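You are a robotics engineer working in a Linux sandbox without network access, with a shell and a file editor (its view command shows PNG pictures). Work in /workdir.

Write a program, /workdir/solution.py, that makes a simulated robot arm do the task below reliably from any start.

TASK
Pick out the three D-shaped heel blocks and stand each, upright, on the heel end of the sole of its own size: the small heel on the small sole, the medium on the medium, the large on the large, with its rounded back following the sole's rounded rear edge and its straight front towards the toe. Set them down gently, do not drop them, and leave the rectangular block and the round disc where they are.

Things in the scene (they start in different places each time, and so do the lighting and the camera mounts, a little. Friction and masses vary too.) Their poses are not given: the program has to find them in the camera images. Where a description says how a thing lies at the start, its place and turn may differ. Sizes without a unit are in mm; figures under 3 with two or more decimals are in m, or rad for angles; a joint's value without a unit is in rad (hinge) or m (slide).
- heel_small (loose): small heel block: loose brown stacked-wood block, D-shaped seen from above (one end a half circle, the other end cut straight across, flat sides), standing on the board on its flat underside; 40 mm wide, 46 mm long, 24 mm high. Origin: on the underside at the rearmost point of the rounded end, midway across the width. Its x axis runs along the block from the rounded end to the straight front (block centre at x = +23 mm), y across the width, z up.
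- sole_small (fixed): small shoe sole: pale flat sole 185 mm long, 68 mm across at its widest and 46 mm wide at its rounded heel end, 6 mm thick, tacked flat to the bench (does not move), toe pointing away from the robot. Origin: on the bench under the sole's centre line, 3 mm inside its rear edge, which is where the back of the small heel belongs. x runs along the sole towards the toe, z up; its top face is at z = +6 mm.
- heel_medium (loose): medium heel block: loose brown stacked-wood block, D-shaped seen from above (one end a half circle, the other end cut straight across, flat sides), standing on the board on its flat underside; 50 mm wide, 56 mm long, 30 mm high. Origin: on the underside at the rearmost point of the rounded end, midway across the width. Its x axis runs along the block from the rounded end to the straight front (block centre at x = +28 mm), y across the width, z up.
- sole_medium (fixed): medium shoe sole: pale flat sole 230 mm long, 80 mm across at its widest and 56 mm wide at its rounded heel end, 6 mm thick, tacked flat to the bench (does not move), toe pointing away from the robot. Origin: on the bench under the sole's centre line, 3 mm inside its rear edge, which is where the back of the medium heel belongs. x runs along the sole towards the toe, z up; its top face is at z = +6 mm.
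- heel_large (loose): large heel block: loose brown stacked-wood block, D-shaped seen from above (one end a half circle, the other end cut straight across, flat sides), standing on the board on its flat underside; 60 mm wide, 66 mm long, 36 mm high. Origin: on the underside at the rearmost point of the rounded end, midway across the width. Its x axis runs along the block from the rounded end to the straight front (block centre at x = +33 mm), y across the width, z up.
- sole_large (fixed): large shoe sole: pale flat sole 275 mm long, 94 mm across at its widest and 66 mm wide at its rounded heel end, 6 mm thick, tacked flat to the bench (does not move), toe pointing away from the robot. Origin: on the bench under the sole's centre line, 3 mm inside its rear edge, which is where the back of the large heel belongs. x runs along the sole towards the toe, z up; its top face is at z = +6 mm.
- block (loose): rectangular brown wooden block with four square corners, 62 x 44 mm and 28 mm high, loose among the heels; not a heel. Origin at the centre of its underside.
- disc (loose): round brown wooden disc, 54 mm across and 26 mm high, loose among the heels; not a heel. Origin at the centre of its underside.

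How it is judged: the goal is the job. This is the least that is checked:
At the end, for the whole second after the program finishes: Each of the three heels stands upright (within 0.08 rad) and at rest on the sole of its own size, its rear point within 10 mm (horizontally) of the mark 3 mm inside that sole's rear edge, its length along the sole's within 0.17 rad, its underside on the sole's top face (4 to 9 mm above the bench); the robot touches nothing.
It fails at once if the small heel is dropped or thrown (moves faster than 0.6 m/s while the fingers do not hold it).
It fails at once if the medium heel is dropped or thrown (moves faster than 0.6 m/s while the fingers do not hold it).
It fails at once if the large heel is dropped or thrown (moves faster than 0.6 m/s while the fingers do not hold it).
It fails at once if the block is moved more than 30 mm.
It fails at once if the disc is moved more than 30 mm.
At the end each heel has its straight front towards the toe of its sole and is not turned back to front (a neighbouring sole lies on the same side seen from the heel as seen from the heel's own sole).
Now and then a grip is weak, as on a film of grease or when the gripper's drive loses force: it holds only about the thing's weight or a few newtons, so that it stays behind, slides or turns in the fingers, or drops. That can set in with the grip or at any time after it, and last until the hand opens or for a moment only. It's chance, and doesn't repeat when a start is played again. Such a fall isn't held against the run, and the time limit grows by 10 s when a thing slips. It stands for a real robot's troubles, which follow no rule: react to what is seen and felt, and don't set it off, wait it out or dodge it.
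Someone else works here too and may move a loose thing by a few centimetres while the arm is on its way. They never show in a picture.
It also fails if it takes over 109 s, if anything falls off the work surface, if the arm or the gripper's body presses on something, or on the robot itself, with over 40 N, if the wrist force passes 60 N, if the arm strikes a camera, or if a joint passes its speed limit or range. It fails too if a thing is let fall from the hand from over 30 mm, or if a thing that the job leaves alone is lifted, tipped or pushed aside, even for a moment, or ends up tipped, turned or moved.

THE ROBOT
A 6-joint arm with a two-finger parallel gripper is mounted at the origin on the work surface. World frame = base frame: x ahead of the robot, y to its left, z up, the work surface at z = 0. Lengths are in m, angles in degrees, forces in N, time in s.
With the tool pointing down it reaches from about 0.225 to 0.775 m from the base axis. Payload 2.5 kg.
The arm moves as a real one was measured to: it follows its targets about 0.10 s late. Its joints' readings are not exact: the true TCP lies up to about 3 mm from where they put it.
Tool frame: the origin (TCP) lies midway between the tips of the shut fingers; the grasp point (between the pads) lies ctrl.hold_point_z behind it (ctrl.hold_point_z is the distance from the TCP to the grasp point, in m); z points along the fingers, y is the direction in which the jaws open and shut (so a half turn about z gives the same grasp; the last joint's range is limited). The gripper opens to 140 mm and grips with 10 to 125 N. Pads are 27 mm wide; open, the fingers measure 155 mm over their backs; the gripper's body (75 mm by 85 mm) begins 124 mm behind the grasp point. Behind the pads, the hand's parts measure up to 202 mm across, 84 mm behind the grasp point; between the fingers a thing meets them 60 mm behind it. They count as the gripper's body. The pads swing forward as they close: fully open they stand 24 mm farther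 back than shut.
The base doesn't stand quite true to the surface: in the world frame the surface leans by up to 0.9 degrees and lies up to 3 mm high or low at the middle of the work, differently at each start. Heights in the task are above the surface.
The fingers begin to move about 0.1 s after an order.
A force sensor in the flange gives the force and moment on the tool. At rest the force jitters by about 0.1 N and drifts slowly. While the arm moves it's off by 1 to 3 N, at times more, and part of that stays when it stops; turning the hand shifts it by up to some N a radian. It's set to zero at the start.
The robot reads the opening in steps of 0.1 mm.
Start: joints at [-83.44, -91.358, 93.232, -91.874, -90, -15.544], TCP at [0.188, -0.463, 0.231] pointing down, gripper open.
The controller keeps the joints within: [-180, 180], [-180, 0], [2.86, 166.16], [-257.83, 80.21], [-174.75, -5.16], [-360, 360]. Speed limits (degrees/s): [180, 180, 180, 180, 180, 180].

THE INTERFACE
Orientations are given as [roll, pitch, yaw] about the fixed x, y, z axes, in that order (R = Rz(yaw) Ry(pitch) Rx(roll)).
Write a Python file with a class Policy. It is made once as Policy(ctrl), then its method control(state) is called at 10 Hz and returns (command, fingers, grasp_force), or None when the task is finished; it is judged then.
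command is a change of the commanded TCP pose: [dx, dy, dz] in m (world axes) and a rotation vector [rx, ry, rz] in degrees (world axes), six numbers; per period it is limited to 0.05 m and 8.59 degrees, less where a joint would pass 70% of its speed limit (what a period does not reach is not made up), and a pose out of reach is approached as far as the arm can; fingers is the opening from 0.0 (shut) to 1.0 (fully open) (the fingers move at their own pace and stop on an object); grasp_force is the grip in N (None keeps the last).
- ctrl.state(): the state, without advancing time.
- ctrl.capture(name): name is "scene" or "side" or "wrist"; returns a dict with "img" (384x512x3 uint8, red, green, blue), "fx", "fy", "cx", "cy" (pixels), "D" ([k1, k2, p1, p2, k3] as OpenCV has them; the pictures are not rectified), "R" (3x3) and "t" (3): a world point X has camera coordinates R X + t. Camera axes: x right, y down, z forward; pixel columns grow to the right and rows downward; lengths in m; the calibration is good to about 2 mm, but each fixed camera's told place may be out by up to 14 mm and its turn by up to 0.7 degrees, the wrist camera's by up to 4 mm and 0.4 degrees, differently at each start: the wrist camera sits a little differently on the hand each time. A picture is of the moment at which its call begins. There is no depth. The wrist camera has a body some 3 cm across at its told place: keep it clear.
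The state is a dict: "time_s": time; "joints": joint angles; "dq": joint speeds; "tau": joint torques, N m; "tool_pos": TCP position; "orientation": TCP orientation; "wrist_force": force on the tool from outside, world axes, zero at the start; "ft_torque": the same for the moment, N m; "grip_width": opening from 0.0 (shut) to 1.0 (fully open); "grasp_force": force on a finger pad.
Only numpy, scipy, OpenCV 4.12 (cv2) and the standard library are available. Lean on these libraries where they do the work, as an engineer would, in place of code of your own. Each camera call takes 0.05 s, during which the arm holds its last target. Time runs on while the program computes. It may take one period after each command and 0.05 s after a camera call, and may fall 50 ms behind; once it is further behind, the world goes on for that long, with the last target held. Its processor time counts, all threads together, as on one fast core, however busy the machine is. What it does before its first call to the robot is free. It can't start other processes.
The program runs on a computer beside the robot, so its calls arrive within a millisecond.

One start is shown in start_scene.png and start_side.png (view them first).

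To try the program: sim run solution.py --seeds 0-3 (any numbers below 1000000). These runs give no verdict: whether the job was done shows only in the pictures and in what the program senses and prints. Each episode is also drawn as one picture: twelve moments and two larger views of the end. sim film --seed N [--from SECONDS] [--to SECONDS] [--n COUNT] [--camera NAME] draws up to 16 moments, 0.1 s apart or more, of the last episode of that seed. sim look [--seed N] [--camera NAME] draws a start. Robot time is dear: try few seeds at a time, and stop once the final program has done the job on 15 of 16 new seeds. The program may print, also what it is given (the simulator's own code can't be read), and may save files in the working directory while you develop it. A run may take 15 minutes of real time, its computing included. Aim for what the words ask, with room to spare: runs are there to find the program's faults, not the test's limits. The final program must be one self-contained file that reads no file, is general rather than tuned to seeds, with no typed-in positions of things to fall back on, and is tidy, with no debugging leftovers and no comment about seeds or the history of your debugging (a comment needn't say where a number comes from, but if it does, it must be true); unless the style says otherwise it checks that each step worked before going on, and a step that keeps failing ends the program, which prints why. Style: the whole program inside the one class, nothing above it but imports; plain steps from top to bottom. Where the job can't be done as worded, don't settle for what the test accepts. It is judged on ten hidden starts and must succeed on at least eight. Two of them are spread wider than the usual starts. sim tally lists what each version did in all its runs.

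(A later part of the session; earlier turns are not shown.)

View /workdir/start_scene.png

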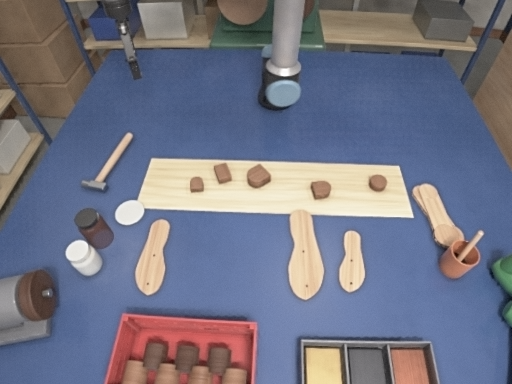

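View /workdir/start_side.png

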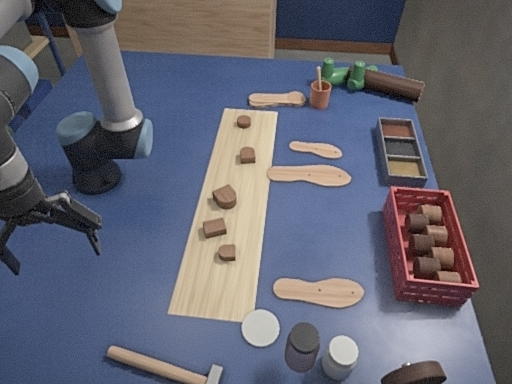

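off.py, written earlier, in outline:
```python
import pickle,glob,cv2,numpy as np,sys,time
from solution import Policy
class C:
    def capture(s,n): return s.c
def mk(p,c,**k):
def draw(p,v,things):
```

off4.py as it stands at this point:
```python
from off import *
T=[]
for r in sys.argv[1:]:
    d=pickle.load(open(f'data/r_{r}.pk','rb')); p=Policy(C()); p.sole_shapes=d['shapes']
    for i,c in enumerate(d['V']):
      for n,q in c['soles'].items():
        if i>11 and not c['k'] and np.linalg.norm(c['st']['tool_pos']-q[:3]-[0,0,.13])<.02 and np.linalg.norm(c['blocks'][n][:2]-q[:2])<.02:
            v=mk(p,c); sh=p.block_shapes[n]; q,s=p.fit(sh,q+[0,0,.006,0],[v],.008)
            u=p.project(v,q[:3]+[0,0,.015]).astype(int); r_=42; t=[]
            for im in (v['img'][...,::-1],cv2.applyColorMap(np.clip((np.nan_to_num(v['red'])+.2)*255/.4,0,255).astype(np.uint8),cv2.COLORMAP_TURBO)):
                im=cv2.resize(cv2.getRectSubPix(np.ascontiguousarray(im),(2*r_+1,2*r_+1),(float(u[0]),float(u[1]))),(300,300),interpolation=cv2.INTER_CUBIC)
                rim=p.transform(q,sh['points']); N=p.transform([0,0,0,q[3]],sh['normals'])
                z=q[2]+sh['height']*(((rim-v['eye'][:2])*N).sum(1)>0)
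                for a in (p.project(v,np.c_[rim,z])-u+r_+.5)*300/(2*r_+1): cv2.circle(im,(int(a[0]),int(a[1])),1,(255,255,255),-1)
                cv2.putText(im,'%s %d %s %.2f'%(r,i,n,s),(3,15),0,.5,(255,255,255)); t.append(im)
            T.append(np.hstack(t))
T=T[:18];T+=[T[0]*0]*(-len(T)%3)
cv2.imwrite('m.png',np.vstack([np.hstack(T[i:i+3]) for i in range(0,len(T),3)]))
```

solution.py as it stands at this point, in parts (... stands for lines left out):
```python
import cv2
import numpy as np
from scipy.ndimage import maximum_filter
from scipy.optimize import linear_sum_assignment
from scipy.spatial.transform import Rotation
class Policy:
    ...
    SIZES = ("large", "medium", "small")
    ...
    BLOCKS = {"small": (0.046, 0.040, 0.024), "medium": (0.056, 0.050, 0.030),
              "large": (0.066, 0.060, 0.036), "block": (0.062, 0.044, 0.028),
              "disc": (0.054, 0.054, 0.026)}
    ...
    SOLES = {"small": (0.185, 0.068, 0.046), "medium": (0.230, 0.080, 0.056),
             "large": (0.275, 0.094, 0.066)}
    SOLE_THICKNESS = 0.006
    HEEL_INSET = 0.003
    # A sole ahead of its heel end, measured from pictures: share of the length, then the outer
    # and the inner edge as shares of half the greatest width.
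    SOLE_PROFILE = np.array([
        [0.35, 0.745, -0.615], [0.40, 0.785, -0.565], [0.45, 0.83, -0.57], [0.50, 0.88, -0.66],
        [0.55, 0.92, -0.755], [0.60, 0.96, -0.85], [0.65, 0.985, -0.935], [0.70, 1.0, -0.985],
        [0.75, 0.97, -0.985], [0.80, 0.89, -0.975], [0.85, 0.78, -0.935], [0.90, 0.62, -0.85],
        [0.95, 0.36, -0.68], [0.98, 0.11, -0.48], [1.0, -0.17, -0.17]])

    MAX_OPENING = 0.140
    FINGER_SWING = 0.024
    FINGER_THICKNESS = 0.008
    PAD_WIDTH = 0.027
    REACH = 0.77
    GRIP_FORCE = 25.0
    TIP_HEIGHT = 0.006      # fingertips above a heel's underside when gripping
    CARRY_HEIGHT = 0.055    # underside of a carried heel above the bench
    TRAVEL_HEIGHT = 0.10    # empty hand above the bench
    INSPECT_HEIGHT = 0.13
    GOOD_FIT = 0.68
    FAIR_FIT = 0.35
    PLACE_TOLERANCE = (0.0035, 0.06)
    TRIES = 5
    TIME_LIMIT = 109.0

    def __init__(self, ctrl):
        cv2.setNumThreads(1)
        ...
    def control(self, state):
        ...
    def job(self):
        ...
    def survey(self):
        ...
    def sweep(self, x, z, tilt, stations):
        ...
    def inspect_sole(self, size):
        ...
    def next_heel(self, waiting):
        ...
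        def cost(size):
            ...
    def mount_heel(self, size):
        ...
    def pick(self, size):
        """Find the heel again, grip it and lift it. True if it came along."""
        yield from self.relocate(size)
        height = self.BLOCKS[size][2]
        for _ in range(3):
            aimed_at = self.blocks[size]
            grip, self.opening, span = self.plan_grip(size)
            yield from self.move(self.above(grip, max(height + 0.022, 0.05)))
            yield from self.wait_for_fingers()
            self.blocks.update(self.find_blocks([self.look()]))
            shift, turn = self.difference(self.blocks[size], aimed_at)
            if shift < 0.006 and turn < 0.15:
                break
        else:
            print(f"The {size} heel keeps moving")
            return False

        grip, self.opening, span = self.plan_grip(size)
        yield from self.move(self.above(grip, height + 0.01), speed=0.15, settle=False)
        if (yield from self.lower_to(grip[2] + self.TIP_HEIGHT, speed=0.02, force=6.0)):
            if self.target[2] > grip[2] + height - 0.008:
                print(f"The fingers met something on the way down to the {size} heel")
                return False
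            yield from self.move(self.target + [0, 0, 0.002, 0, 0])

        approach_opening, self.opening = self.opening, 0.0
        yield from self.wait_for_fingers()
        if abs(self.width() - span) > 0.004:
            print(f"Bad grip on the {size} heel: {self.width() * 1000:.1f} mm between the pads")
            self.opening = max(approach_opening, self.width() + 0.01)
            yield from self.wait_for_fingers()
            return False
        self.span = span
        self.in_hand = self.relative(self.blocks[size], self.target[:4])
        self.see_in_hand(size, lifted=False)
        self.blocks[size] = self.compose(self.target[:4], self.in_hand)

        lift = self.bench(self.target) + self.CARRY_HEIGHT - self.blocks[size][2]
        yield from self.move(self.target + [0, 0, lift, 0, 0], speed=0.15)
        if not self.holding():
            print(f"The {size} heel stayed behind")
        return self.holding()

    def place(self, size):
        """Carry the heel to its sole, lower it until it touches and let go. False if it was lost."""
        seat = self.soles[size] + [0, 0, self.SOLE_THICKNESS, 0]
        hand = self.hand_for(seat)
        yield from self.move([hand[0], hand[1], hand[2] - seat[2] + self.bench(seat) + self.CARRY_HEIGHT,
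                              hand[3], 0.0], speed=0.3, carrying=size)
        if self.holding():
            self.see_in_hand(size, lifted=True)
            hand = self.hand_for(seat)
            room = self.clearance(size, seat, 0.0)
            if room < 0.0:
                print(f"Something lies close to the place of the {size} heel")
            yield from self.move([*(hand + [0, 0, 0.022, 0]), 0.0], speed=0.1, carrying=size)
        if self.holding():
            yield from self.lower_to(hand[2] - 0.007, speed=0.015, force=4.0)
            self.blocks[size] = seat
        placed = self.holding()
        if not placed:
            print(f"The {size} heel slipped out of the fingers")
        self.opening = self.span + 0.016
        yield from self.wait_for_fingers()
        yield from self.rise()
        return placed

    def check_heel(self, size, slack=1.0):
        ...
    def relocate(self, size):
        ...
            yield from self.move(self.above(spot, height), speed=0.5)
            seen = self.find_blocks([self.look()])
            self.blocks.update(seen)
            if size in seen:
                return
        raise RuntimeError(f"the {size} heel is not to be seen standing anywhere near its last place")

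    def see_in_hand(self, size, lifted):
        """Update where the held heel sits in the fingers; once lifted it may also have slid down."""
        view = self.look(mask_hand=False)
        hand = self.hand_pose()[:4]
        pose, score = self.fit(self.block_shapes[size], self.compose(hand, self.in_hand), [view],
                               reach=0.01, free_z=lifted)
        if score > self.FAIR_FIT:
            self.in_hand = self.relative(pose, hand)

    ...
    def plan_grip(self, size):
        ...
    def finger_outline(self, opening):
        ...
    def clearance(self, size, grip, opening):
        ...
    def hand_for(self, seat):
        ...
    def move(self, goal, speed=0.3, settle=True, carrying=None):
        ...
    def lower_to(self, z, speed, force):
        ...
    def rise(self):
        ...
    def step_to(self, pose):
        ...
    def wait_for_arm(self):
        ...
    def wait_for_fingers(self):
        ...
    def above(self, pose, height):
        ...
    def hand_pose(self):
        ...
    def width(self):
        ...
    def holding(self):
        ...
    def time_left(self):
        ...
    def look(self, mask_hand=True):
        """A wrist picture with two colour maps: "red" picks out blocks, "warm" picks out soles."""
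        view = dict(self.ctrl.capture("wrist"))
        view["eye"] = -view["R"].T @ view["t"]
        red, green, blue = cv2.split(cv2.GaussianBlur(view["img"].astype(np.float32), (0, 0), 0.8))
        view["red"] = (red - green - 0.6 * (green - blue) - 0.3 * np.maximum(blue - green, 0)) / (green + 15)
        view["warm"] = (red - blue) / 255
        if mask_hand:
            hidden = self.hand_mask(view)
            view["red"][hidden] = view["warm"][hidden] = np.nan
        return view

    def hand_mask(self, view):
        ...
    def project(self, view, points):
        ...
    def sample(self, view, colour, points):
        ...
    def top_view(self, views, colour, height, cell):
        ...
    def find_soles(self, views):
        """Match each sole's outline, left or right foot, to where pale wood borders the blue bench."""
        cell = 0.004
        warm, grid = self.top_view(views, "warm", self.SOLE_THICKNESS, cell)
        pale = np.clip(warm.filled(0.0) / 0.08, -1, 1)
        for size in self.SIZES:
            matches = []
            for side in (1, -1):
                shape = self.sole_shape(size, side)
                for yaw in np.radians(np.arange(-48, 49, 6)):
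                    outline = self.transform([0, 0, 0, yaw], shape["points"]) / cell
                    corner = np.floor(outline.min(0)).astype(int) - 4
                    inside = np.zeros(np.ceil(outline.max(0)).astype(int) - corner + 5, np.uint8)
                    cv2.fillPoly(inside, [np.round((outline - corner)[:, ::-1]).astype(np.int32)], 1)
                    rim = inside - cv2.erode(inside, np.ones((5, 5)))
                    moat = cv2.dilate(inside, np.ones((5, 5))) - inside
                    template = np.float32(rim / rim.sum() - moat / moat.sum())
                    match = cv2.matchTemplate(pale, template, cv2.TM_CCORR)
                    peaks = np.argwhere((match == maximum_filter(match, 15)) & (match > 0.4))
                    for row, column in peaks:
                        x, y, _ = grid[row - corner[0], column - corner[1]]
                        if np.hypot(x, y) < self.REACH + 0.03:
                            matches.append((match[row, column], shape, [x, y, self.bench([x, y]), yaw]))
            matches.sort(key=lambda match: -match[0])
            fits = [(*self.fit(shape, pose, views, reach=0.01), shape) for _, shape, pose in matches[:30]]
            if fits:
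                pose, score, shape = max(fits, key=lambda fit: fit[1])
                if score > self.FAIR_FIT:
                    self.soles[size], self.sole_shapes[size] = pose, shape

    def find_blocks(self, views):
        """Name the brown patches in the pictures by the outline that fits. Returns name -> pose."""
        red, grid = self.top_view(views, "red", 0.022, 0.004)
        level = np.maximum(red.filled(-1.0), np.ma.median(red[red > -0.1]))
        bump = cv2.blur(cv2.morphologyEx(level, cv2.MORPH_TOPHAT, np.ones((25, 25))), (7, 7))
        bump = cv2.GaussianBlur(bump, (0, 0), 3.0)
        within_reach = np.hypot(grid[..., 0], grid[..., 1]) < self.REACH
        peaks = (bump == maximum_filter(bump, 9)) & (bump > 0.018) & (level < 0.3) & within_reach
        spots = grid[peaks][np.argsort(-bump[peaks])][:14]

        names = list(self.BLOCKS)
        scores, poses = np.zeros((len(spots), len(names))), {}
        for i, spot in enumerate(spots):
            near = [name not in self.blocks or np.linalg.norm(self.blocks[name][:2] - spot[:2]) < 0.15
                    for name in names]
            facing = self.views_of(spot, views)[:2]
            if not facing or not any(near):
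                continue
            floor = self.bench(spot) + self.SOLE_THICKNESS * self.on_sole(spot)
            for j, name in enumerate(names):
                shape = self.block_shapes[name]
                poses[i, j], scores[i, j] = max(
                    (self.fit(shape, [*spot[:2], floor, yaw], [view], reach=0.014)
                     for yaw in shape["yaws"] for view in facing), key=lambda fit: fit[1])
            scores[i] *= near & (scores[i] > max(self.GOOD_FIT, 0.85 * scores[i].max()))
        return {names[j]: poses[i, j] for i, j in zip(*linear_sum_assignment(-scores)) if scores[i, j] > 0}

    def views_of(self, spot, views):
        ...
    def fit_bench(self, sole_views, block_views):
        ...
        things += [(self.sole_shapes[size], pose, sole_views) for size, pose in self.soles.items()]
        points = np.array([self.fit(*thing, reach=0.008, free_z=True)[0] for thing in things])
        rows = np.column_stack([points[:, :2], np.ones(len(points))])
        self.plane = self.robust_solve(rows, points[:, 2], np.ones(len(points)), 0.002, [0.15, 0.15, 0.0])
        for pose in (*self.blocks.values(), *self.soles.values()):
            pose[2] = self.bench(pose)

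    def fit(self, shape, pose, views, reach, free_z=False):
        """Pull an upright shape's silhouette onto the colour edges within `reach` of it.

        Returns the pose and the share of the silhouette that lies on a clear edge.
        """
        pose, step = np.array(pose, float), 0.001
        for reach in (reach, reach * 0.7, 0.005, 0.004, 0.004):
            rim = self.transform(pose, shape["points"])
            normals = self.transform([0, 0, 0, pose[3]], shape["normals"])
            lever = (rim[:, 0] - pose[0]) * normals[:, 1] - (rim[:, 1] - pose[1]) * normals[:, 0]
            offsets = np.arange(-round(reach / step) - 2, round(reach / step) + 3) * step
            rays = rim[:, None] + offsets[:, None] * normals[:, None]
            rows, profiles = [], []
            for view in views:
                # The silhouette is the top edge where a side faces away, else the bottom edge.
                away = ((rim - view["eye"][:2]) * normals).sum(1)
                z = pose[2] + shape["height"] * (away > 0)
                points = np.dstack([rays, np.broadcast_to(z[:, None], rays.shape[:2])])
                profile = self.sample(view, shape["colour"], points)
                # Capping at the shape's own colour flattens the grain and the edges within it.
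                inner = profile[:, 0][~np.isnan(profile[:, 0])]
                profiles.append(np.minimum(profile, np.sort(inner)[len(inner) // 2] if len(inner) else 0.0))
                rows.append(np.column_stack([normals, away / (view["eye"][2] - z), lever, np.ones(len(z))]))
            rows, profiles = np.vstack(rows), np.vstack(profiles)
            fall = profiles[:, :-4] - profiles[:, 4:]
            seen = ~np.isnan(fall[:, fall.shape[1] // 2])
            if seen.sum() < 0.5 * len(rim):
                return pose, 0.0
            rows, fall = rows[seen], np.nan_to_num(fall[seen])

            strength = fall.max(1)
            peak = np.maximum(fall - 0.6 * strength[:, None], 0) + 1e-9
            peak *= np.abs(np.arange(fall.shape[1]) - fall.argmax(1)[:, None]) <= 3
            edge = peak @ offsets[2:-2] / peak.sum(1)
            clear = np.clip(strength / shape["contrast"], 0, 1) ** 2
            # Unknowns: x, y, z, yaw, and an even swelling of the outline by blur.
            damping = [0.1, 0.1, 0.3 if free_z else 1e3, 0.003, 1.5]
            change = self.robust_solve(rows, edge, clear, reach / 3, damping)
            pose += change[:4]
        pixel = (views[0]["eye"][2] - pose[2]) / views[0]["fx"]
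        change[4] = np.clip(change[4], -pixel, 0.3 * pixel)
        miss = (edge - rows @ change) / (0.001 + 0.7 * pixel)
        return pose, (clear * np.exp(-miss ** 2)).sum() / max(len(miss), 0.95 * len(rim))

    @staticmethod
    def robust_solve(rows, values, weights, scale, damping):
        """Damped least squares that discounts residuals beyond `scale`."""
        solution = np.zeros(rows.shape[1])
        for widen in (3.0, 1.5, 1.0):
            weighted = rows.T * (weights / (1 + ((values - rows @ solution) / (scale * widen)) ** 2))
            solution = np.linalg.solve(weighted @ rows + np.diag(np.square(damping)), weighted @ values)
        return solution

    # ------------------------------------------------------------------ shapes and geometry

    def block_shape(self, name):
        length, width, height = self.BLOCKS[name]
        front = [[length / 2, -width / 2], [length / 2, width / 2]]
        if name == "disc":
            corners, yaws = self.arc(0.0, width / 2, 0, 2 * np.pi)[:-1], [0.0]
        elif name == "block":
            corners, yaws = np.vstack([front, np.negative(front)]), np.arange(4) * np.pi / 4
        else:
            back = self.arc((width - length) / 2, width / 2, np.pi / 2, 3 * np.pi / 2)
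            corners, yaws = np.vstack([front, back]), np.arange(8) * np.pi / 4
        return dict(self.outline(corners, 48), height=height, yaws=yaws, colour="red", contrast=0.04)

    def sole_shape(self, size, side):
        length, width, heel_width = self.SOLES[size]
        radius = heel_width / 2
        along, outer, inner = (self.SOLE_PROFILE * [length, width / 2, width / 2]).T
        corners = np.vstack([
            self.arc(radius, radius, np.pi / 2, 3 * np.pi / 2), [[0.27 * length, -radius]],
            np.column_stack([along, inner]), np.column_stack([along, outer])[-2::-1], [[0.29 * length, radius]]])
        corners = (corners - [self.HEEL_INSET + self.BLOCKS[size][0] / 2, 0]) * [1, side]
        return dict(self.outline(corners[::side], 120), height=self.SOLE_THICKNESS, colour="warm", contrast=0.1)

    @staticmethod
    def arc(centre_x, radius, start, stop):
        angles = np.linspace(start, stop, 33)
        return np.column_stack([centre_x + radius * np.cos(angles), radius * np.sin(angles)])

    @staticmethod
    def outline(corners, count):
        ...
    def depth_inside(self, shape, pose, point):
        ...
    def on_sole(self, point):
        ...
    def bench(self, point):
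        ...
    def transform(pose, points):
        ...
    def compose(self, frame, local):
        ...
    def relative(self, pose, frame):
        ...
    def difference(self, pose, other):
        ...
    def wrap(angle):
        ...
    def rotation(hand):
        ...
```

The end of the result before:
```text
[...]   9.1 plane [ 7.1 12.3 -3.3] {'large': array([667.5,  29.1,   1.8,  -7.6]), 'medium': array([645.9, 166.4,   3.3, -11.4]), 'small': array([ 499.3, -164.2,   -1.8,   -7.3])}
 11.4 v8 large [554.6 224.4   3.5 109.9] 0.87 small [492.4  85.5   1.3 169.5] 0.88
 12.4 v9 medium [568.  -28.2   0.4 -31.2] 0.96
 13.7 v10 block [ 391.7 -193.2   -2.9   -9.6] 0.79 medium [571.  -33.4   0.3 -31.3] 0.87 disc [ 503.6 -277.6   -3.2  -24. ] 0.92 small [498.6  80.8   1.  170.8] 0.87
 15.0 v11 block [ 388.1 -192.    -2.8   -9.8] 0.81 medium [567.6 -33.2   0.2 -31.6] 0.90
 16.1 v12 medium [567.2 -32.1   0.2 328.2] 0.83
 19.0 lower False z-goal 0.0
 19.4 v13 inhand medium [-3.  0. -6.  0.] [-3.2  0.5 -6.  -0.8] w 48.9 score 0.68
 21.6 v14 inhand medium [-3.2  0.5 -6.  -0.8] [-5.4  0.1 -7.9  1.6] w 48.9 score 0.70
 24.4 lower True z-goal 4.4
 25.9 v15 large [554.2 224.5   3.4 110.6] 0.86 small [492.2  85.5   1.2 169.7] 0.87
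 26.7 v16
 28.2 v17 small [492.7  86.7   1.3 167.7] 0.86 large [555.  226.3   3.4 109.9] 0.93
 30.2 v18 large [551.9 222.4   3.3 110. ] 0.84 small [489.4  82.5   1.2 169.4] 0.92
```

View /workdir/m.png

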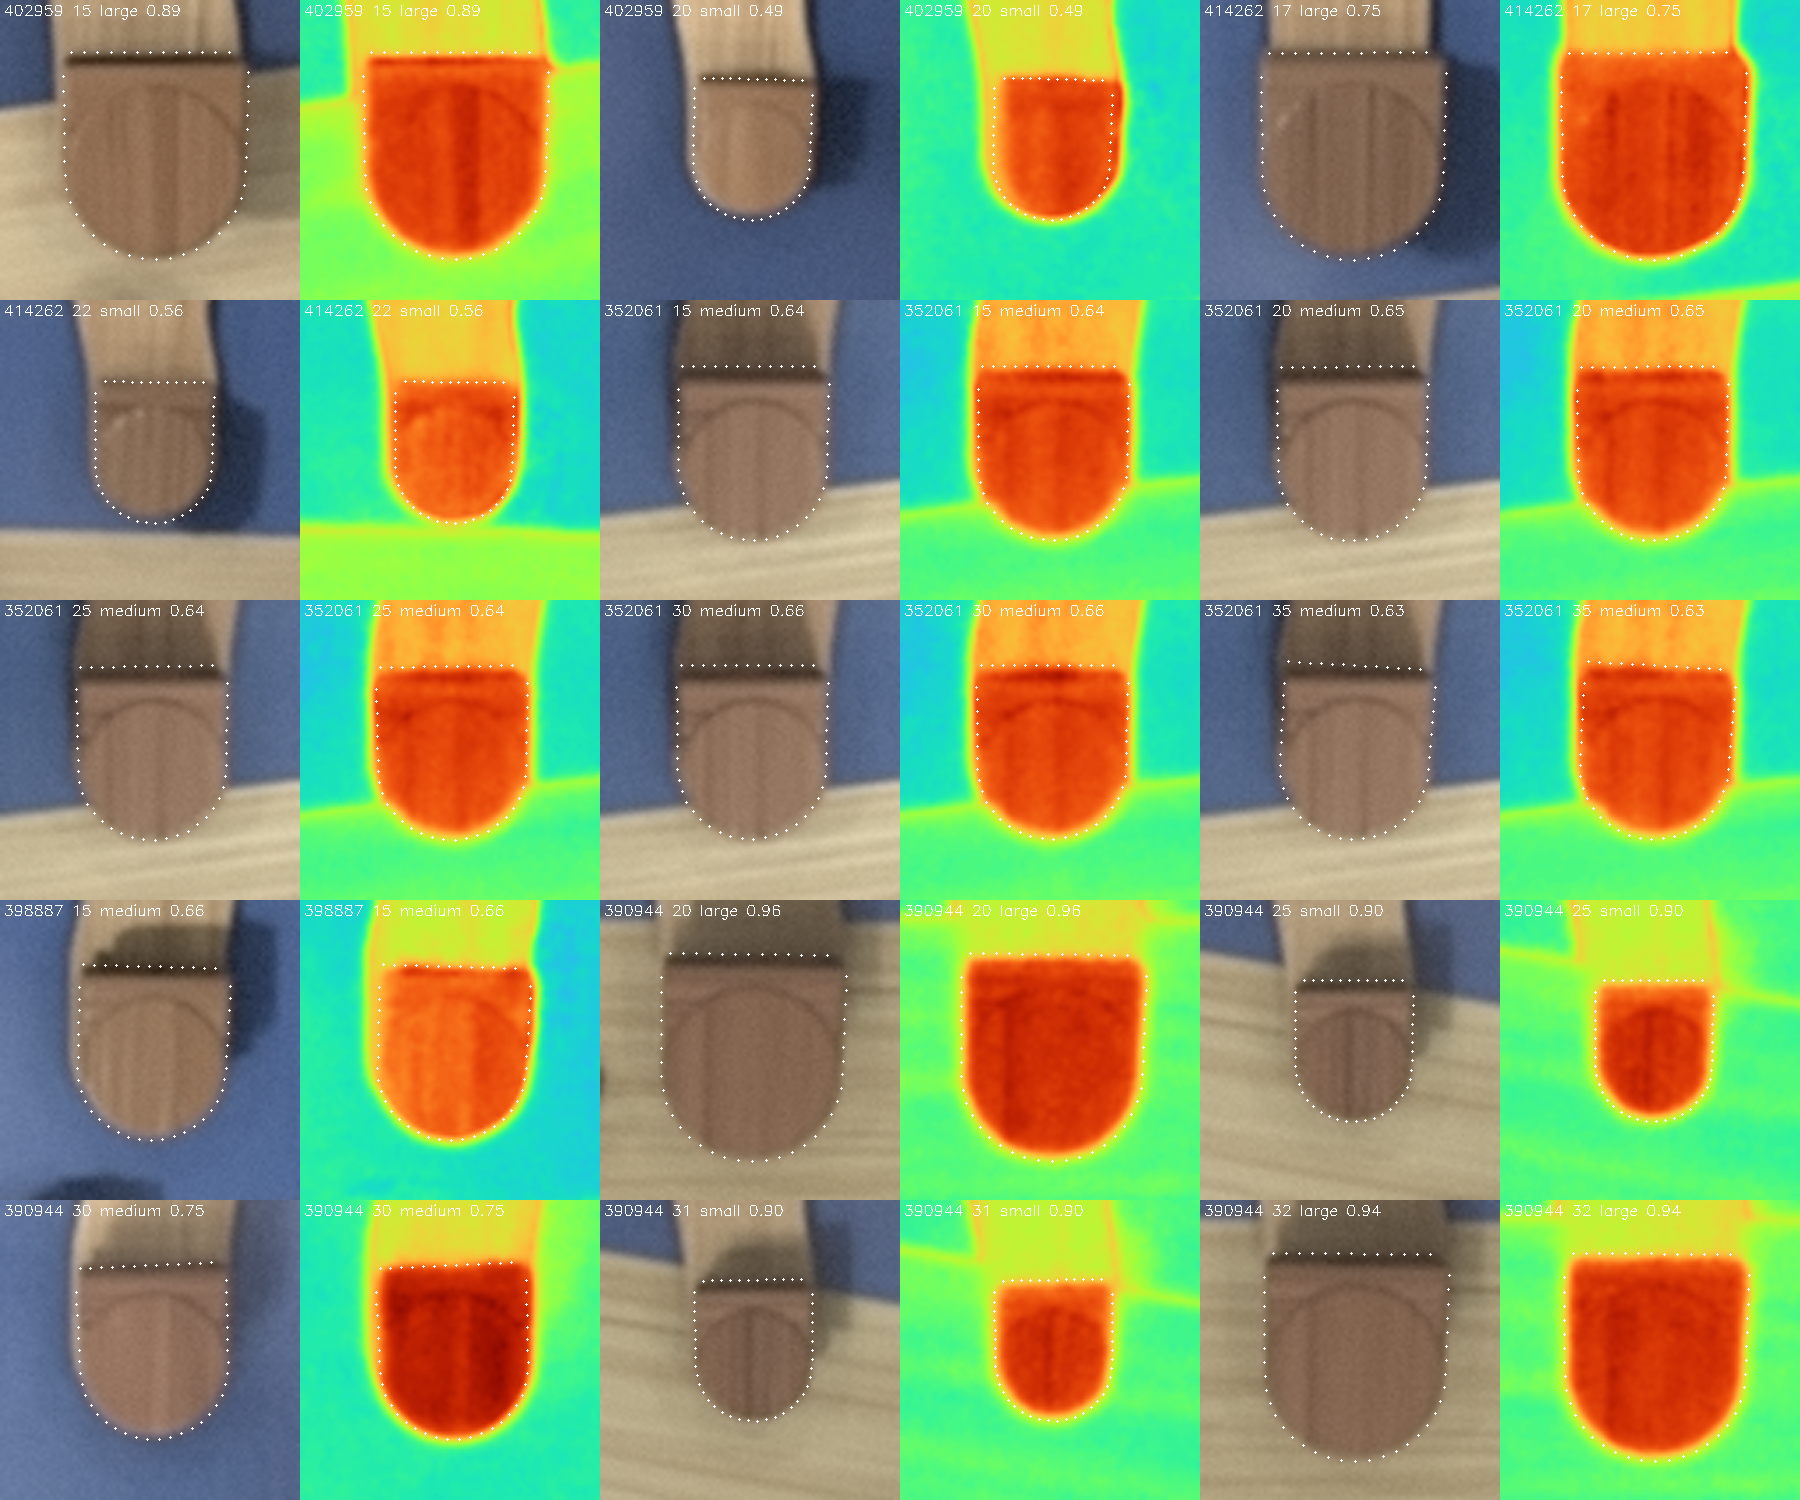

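```bash
cd /workdir; cat > off5.py <<'E'
from off import *
np.set_printoptions(precision=3)
res={n:[] for n in Policy.SIZES}; edge={n:[] for n in Policy.SIZES}
for f in sorted(glob.glob('data/d_*.pk')):
    d=pickle.load(open(f,'rb')); p=Policy(C()); V=[mk(p,c) for c in d['wrist']]; p.find_soles(V[:4])
    for n,q in p.soles.items():
        sh=p.sole_shapes[n]; side=1 if np.allclose(sh['points'],p.sole_shape(n,1)['points']) else -1
        L,W,_=p.SOLES[n]; off=.003+p.BLOCKS[n][0]/2
        for v in V[9:]:
            a,s=p.fit(sh,q,[v],.008,True)
            if s<.5: continue
            g=v['img'][...,0].astype(np.float32); v['dark']=1-cv2.GaussianBlur(g,(0,0),1)/cv2.GaussianBlur(g,(0,0),4)
            r=[]
            for fr in (.52,.877):
                X,Y=np.meshgrid(fr*L-off+np.arange(-8,8,.25)/1e3,np.arange(-10,10,.25)/1e3)
                D=np.nan_to_num(p.sample(v,'dark',np.dstack([p.transform(a,np.dstack([X,Y])),0*X+a[2]+.006])))
                w=np.maximum(D-.6*D.max(),0); r+=[((w*X).sum()/(w.sum()+1e-9)+off)/L,side*(w*Y).sum()/(w.sum()+1e-9)*1e3,D.max()]
            print(n,side,'%.2f'%s,np.array(r))
            if s>.8:
                rim=p.transform(a,sh['points']); N=p.transform([0,0,0,a[3]],sh['normals']); o=np.arange(-4,4.01,.25)/1e3
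                z=a[2]+.006*(((rim-v['eye'][:2])*N).sum(1)>0)
                P=p.sample(v,'warm',np.dstack([rim[:,None]+o[:,None]*N[:,None],z[:,None]+0*o])); F=P[:,:-12]-P[:,12:]
                edge[n].append(np.where(np.isnan(F).any(1),np.nan,o[6:-6][np.nan_to_num(F).argmax(1)]))
np.set_printoptions(precision=1)
for n in edge: print(n,len(edge[n]),np.nanmean(edge[n],0)[::2]*1e3)
E
python3 off5.py
```

```text
large 1 0.80 [ 0.511 -2.551  0.406  0.131  0.     0.   ]
large 1 0.82 [ 0.511 -2.259  0.389  0.131  0.     0.   ]
medium -1 0.88 [ 0.514 -2.156  0.366  0.872 -2.138  0.368]
medium -1 0.86 [ 0.514 -2.376  0.341  0.874 -2.084  0.373]
small 1 0.98 [ 0.518 -1.965  0.399  0.874 -1.602  0.433]
small 1 0.98 [ 0.518 -1.861  0.355  0.877 -1.491  0.403]
large 1 0.68 [ 0.509 -3.396  0.404  0.868 -1.869  0.377]
large 1 0.67 [ 0.514 -2.634  0.319  0.872 -2.131  0.297]
medium -1 0.77 [ 0.513 -2.225  0.31   0.135 -0.     0.   ]
medium -1 0.82 [ 0.516 -2.486  0.343  0.842  2.863  0.001]
small 1 0.71 [ 0.515 -2.272  0.343  0.876 -1.299  0.344]
small 1 0.74 [ 0.519 -2.012  0.319  0.875 -1.672  0.331]
large 1 0.72 [ 0.51  -3.453  0.375  0.131  0.     0.   ]
large 1 0.69 [ 0.511 -2.785  0.403  0.131  0.     0.   ]
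large 1 0.76 [ 0.516 -2.195  0.412  0.131  0.     0.   ]
medium 1 0.56 [ 0.518 -2.569  0.408  0.878 -2.301  0.424]
small 1 0.95 [ 0.519 -1.927  0.409  0.877 -1.889  0.424]
large 1 0.66 [ 0.513 -3.439  0.427  0.131  0.     0.   ]
large 1 0.65 [ 0.506 -2.526  0.413  0.131  0.     0.   ]
large 1 0.70 [ 0.514 -2.743  0.454  0.131  0.     0.   ]
medium -1 0.86 [ 0.51  -2.087  0.402  0.868 -1.747  0.388]
medium -1 0.90 [ 0.514 -2.224  0.391  0.874 -1.82   0.388]
small 1 0.57 [ 0.52  -2.356  0.354  0.875 -0.982  0.387]
small 1 0.57 [ 0.516 -2.068  0.372  0.874 -1.703  0.42 ]
large 1 0.72 [ 0.512 -2.972  0.439  0.872 -2.519  0.349]
medium -1 0.94 [ 0.512 -2.232  0.415  0.872 -1.894  0.412]
medium -1 0.97 [ 0.513 -2.144  0.424  0.872 -1.547  0.389]
small 1 0.94 [ 0.512 -2.408  0.291  0.871 -1.899  0.423]
small 1 0.84 [ 0.517 -1.876  0.426  0.879 -1.843  0.462]
large -1 0.78 [ 0.513 -2.285  0.427  0.131 -0.     0.   ]
medium -1 0.75 [ 0.513 -2.142  0.423  0.847  1.704  0.027]
medium -1 0.55 [ 0.512 -1.522  0.442  0.868 -1.18   0.388]
small 1 0.98 [ 0.512 -2.1    0.212  0.872 -2.407  0.215]
small 1 0.97 [ 0.514 -1.862  0.408  0.875 -1.814  0.474]
large 2 [ 0.1 -0.1  0.1 -0.2  0.2  0.1  0.1  0.1  0.   0.   0.5  0.2  0.1  0.2  0.2  0.2  0.  -0.9 -0.5 -0.2  0.1  0.4  0.4  0.6  0.9  0.4  0.1  0.4  0.4  nan  nan  nan  nan  nan  nan  nan  nan  nan  nan
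  nan  nan  0.  -0.1  0.   0.4  0.5  0.5  0.1  0.2  0.2  0.   0.2  0.2  0.4  0.1  0.2 -0.2  0.   0.4  0.2]
medium 7 [ 0.6  0.4  0.5  0.3  0.2  0.3  0.6  0.6  0.6  0.6  0.9  0.8  0.3  0.2  0.4  0.6  0.1  0.5  0.1  0.2  0.6  0.4  0.1  0.4  0.6  0.7  0.8  0.7  0.6  0.6  0.5  0.8  0.5  0.5  0.2  0.1 -0.2 -0.2 -0.2
 -0.2  0.2  0.7  0.4  0.4  0.5  0.7  0.4  0.6  0.1  0.2  0.   0.4  0.  -0.2 -0.2  0.   0.1  0.2  0.2  0.2]
small 7 [-0.2 -0.1  0.2  0.2  0.2  0.2  0.4  0.2  0.4  0.1  0.3  0.4  0.5  0.4  0.   0.  -0.4 -0.1 -0.1  0.   0.3  0.4  0.3  0.5  0.8  0.6  0.5  0.4  0.5  0.4  0.5  0.8  0.2  0.1  0.5  0.2 -0.1  0.1  0.2
 -0.1  0.3  0.3  0.4  0.5  0.6  0.6  0.7  0.5  0.7  0.5  0.4  0.5  0.2  0.2 -0.2  0.4  0.4  0.3  0.2  0.1]
/workdir/off5.py:25: RuntimeWarning: Mean of empty slice
  for n in edge: print(n,len(edge[n]),np.nanmean(edge[n],0)[::2]*1e3)
```

```bash
cd /workdir; python3 - <<'E'
s=open('solution.py').read()
def R(a,b):
    global s
    assert s.count(a)==1,a
    s=s.replace(a,b)
a=s.index("    def fit(self"); b=s.index("    @staticmethod\n    def robust_solve")
s=s[:a]+'''    def fit(self, shape, pose, views, reach, free_z=False):
        """Pull an upright shape onto the edges and tacks within `reach` of where they are expected.

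        Returns the pose and a score from 0 to 1: how much of the shape the pictures bear out.
        """
        pose = np.array(pose, float)
        # Unknowns: x, y, z, yaw, and an even swelling of the outline by blur.
        damping = [0.1, 0.1, 0.3 if free_z else 1e3, 0.003, 1.5]
        for reach in (reach, reach * 0.7, 0.005, 0.004, 0.004):
            edges = np.vstack([self.edge_clues(shape, pose, view, reach) for view in views])
            if len(edges) < 0.5 * len(shape["points"]):
                return pose, 0.0
            clues = np.vstack([edges] + [self.tack_clues(shape, pose, view, reach) for view in views])
            rows, offsets, clarity = clues[:, :5], clues[:, 5], clues[:, 6]
            weights = clarity * np.where(np.arange(len(clues)) < len(edges), 1.0, 10.0)
            change = self.robust_solve(rows, offsets, weights, reach / 3, damping)
            pose += change[:4]
        pixel = (views[0]["eye"][2] - pose[2]) / views[0]["fx"]
        change[4] = np.clip(change[4], -1.2 * pixel, 0.3 * pixel)
        agreement = weights * np.exp(-((offsets - rows @ change) / (0.001 + 0.7 * pixel)) ** 2)
        possible = max(len(edges), 0.95 * len(shape["points"])) + 10.0 * (len(clues) - len(edges))
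        return pose, agreement.sum() / possible

    def edge_clues(self, shape, pose, view, reach):
        """Search across the silhouette for the place where the shape's colour ends."""
        rim = self.transform(pose, shape["points"])
        normals = self.transform([0, 0, 0, pose[3]], shape["normals"])
        # The silhouette is the top edge where a side faces away from the camera, else the bottom edge.
        z = pose[2] + shape["height"] * (((rim - view["eye"][:2]) * normals).sum(1) > 0)
        steps = np.arange(-round(reach * 1000) - 2, round(reach * 1000) + 3) / 1000
        rays = rim[:, None] + steps[:, None] * normals[:, None]
        profiles = self.sample(view, shape["colour"], np.dstack([rays, np.tile(z[:, None], len(steps))]))
        middle = len(steps) // 2
        seen = ~np.isnan(profiles[:, middle - 2] + profiles[:, middle + 2])
        inner, outer = (np.sort(end[~np.isnan(end)]) for end in (profiles[:, 0], profiles[:, -1]))
        if not (seen.any() and len(inner) and len(outer)):
            return np.zeros((0, 7))

        # Clipping between the shape's own colour and its most alike surroundings hides other edges.
        own = inner[len(inner) // 2]
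        around = min(outer[int(0.85 * len(outer))], own - 2 * shape["contrast"])
        profiles = np.clip(profiles[seen], around, own)
        fall = np.nan_to_num(profiles[:, :-4] - profiles[:, 4:])
        strength = fall.max(1)
        peak = np.maximum(fall - 0.6 * strength[:, None], 0) + 1e-9
        peak *= np.abs(np.arange(fall.shape[1]) - fall.argmax(1)[:, None]) <= 3
        return np.column_stack([
            self.sensitivity(pose, view, rim[seen], z[seen], normals[seen]), np.ones(len(fall)),
            peak @ steps[2:-2] / peak.sum(1), np.clip(strength / shape["contrast"], 0, 1) ** 2])

    def tack_clues(self, shape, pose, view, reach):
        """Search around each of a sole's tacks for a dark spot."""
        clues = [np.zeros((0, 7))]
        for tack in shape["tacks"]:
            tack, z = self.transform(pose, tack), pose[2] + shape["height"]
            steps = np.dstack(np.meshgrid(*[np.linspace(-reach, reach, 21)] * 2))
            dark = self.sample(view, "dark", np.dstack([tack + steps, np.full((21, 21), z)]))
            if not np.isnan(dark).any():
                peak = np.maximum(dark - 0.7 * dark.max(), 0) + 1e-9
                clues.append(np.column_stack([
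                    self.sensitivity(pose, view, np.tile(tack, (2, 1)), z, np.eye(2)), np.zeros(2),
                    np.tensordot(peak, steps) / peak.sum(), np.full(2, np.clip(dark.max() / 0.18, 0, 1) ** 2)]))
        return np.vstack(clues)

    @staticmethod
    def sensitivity(pose, view, points, z, directions):
        """How far points seem to move along the directions as a pose's x, y, z and yaw change."""
        arms = points - pose[:2]
        parallax = ((points - view["eye"][:2]) * directions).sum(1) / (view["eye"][2] - z)
        return np.column_stack([directions, parallax, arms[:, 0] * directions[:, 1] - arms[:, 1] * directions[:, 0]])

'''+s[b:]
R('''        view["warm"] = (red - blue) / 255
''','''        view["warm"] = (red - blue) / 255
        view["dark"] = 1 - red / (cv2.GaussianBlur(red, (0, 0), 4.0) + 1)
''')
R('''view["warm"][hidden] = np.nan''','''view["warm"][hidden] = view["dark"][hidden] = np.nan''')
R('''"""A wrist picture with two colour maps: "red" picks out blocks, "warm" picks out soles."""''','''"""A wrist picture with maps that pick out blocks ("red"), soles ("warm") and tacks ("dark")."""''')
R('yaws=yaws, colour','yaws=yaws, tacks=[], colour')
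R('''        corners = (corners - [self.HEEL_INSET + self.BLOCKS[size][0] / 2, 0]) * [1, side]
        return dict(self.outline(corners[::side], 120), height=self.SOLE_THICKNESS, colour="warm", contrast=0.1)''','''        origin = [self.HEEL_INSET + self.BLOCKS[size][0] / 2, 0]
        corners = (corners - origin) * [1, side]
        tacks = (self.SOLE_TACKS * [length, width / 2] - origin) * [1, side]
        return dict(self.outline(corners[::side], 120), height=self.SOLE_THICKNESS, tacks=tacks,
                    colour="warm", contrast=0.1)''')
R('''[1.0, -0.17, -0.17]])
''','''[1.0, -0.17, -0.17]])
    SOLE_TACKS = np.array([[0.514, -0.055], [0.874, -0.05]])
''')
a=s.index("            matches.sort("); b=s.index("    def find_blocks")
s=s[:a]+'''            for _, shape, pose in sorted(matches, key=lambda match: -match[0])[:30]:
                view = min(views, key=lambda view: np.linalg.norm(view["eye"][:2] - pose[:2]))
                fits.append((*self.fit(shape, pose, [view], reach=0.01), size, shape))

        self.soles = {}
        for pose, score, size, shape in sorted(fits, key=lambda fit: -fit[1]):
            taken = self.on_sole(self.transform(pose, shape["tacks"].mean(0)))
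            if score > self.FAIR_FIT and size not in self.soles and not taken:
                self.soles[size], self.sole_shapes[size] = pose, shape

'''+s[b:]
R('''        for size in self.SIZES:
            matches = []''','''        fits = []
        for size in self.SIZES:
            matches = []''')
R('''                poses[i, j], scores[i, j] = max(
                    (self.fit(shape, [*spot[:2], floor, yaw], [view], reach=0.014)
                     for yaw in shape["yaws"] for view in facing), key=lambda fit: fit[1])
''','''                starts = [([*spot[:2], floor, yaw], 0.014) for yaw in shape["yaws"]]
                if name in self.blocks and np.linalg.norm(self.blocks[name][:2] - spot[:2]) < 0.025:
                    starts.append(([*self.blocks[name][:2], floor, self.blocks[name][3]], 0.008))
                poses[i, j], scores[i, j] = max(
                    (self.fit(shape, start, [view], reach) for start, reach in starts for view in facing),
                    key=lambda fit: fit[1])
''')
R("self.see_in_hand(size, lifted=False)","self.see_in_hand(size)"); R("self.see_in_hand(size, lifted=True)","self.see_in_hand(size)")
R('''    def see_in_hand(self, size, lifted):
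        """Update where the held heel sits in the fingers; once lifted it may also have slid down."""''','''    def see_in_hand(self, size):
        """Update where the held heel sits in the fingers."""''')
R('''[view],
                               reach=0.01, free_z=lifted)''','''[view], reach=0.01)''')
R("FAIR_FIT = 0.35","FAIR_FIT = 0.4")
open('solution.py','w').write(s)
E
cat > rep.py <<'E'
from off import *
np.set_printoptions(precision=1)
for r in sys.argv[1:]:
    d=pickle.load(open(f'data/r_{r}.pk','rb')); p=Policy(C()); V=[mk(p,c,**c['k']) for c in d['V']]
    t=time.time(); p.find_soles(V[:3]); print(r,'%.2f'%(time.time()-t),{n:(q*U,'%.2f'%max(p.fit(p.sole_shapes[n],q,[v],.005)[1] for v in V[:3])) for n,q in p.soles.items()})
    p.fit_bench(V[:3],[]); t=time.time(); p.blocks=p.find_blocks(V[3:8]);t=time.time()-t; p.fit_bench(V[:8],V[3:8]); print('  plane',p.plane*1e3,'%.2f'%t,{n:'%.2f'%max(p.fit(p.block_shapes[n],q,[v],.008)[1] for v in V[3:8]) for n,q in p.blocks.items()})
    for i,c in enumerate(d['V']):
        if i<8: continue
        if c['k']:
            n=list(c['found'])[0]; print('   ',i,'hand',n,'%.2f'%p.fit(p.block_shapes[n],c['found'][n],[V[i]],.01)[1]); continue
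        p.blocks=c['blocks']; b=p.find_blocks([V[i]])
        print('   ',i,*['%s%s %.2f'%(n,'*' if p.on_sole(q) else '',p.fit(p.block_shapes[n],q,[V[i]],.005)[1]) for n,q in b.items()],sep=' | ')
E
OMP_NUM_THREADS=1 python3 rep.py 402959 414262 352061 398887 390944; python3 - <<'E'
s=open('/workdir/off4.py').read()
s=s.replace("p.sole_shapes=d['shapes']","pass")
open('/workdir/off4.py','w').write(s)
E
python3 off4.py 402959 414262 398887 390944 352061
```

View /workdir/m.png

```text
402959 1.06 {'medium': (array([606.2, 112.7,  -0. , -11.3]), '0.96'), 'small': (array([635.8, 213.6,  -0. , -10.8]), '0.97'), 'large': (array([ 531.1, -307.2,   -0. ,   -9.4]), '0.83')}
  plane [ 8.6 10.7 -4.4] 1.98 {'large': '0.90', 'medium': '0.96', 'disc': '0.98', 'block': '0.95', 'small': '0.96'}
    | 8
    | 9 | large 0.83 | small 0.91
    | 10 | large 0.81 | disc 0.92
    | 11 | large 0.91 | disc 0.72
    | 12 | large 0.89 | small 0.70
    13 hand large 0.77
    14 hand large 0.50
    | 15 | large* 0.93 | disc 0.94
    | 16 | medium 0.94 | block 0.96 | small 0.94
    | 17 | medium 0.97 | block 0.94 | small 0.89
    18 hand small 0.71
    19 hand small 0.70
    | 20 | medium 0.73 | small* 0.88
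    | 21 | small* 0.95
    | 22 | medium 0.90 | small* 0.85
    | 23 | medium* 0.86
414262 0.92 {'small': (array([591.2, -88.6,  -0. ,   0.6]), '0.97'), 'medium': (array([ 654.3, -276.6,   -0. ,   -8.5]), '0.96'), 'large': (array([537.9, 143.3,   0. ,  -0.8]), '0.80')}
  plane [ 7.9 11.2 -3. ] 1.41 {'large': '0.94', 'medium': '0.94', 'disc': '0.96', 'block': '0.87', 'small': '0.94'}
    | 8 | disc 0.90 | small 0.72
    | 9
    | 10
    | 11
    | 12
    | 13 | large 0.96
    | 14 | large 0.92
    15 hand large 0.71
    16 hand large 0.74
    | 17 | large* 0.89
    | 18 | block 0.92 | small 0.91
    | 19 | block 0.91 | small 0.77
    20 hand small 0.72
    21 hand small 0.73
    | 22 | large* 0.90 | disc 0.91 | small* 0.80
    | 23 | large* 0.90 | medium 0.88 | disc 0.79
    | 24 | medium 0.93
    | 25 | large* 0.88 | medium* 0.76 | disc 0.92
352061 0.78 {'small': (array([605.6, 298.5,  -0. , -10.8]), '0.97'), 'large': (array([ 626.9, -173.2,   -0. ,   -1.8]), '0.92'), 'medium': (array([579.3, -40.6,  -0. ,  -7.9]), '0.90')}
  plane [-5.3  0.1  3.3] 1.26 {'large': '0.94', 'medium': '0.96', 'block': '0.84', 'disc': '0.93', 'small': '0.85'}
    | 8 | medium 0.90 | large 0.76
    | 9 | medium 0.97
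    | 10 | medium 0.98 | disc 0.92
    | 11 | medium 0.73
    | 12 | medium 0.90
    13 hand medium 0.64
    14 hand medium 0.62
    | 15 | medium* 0.73
    | 16 | large 0.91 | medium* 0.85 | disc 0.84
    | 17 | medium* 0.75
    18 hand medium 0.58
    19 hand medium 0.65
    | 20 | medium* 0.73
    | 21 | large 0.92 | medium* 0.84 | disc 0.84
    | 22 | medium* 0.80
    23 hand medium 0.57
    24 hand medium 0.63
    | 25 | medium* 0.71
    | 26 | large 0.91 | medium* 0.86 | disc 0.85
    | 27 | medium* 0.79
    28 hand medium 0.61
    29 hand medium 0.62
    | 30 | medium* 0.75
    | 31 | large 0.90 | medium* 0.87 | disc 0.88
    | 32 | medium* 0.79
    33 hand medium 0.59
    34 hand medium 0.62
    | 35 | medium* 0.70
398887 0.85 {'medium': (array([640.2, 165.1,  -0. , -11.4]), '0.96'), 'large': (array([666.9,  28.1,  -0. ,  -7.5]), '0.94'), 'small': (array([ 504.6, -167.7,   -0. ,   -6.6]), '0.64')}
  plane [ 5.4 12.2 -2.9] 1.38 {'medium': '0.85', 'large': '0.93', 'disc': '0.92', 'block': '0.89', 'small': '0.97'}
    | 8 | large 0.87 | small 0.90
    | 9 | medium 0.95
    | 10 | block 0.83 | medium 0.89 | disc 0.92 | small 0.88
    | 11 | block 0.86 | medium 0.92
    | 12 | medium 0.85
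    13 hand medium 0.67
    14 hand medium 0.71
    | 15 | medium* 0.86 | large 0.84 | small 0.90
    | 16 | medium* 0.93
    | 17 | medium* 0.69 | small 0.86 | large 0.92
    | 18 | large 0.82 | medium* 0.78 | small 0.92
390944 0.98 {'medium': (array([ 658.9, -177.4,   -0. ,   -3. ]), '0.88'), 'large': (array([512. , 285.9,  -0. ,  -0.3]), '0.74'), 'small': (array([534.8,  74.7,  -0. ,   9. ]), '0.75')}
  plane [-12.6   2.7   6.2] 1.76 {'large': '0.94', 'medium': '0.98', 'disc': '0.94', 'block': '0.97', 'small': '0.94'}
    | 8 | large 0.93
    | 9 | large 0.91 | medium 0.95 | block 0.88
    | 10 | large 0.94 | disc 0.96
    | 11 | small 0.98
    | 12 | small 0.97
    | 13 | disc 0.87 | small 0.78
    | 14 | large 0.77 | small 0.94 | medium 0.92
    | 15 | large 0.84
    | 16 | large 0.95
    | 17 | large 0.93
    18 hand large 0.71
    19 hand large 0.25
    | 20 | large* 0.96 | disc 0.88 | small 0.79
    | 21 | large* 0.87 | small 0.96
    | 22 | large* 0.91 | small 0.82
    23 hand small 0.71
    24 hand small 0.77
    | 25 | large* 0.91 | medium 0.92 | small* 0.93
    | 26 | medium 0.99
    | 27 | medium 0.74
    28 hand medium 0.45
    29 hand medium 0.72
    | 30 | medium* 0.92
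    | 31 | large* 0.93 | small* 0.93
    | 32 | large* 0.95 | disc 0.89 | small* 0.95
```

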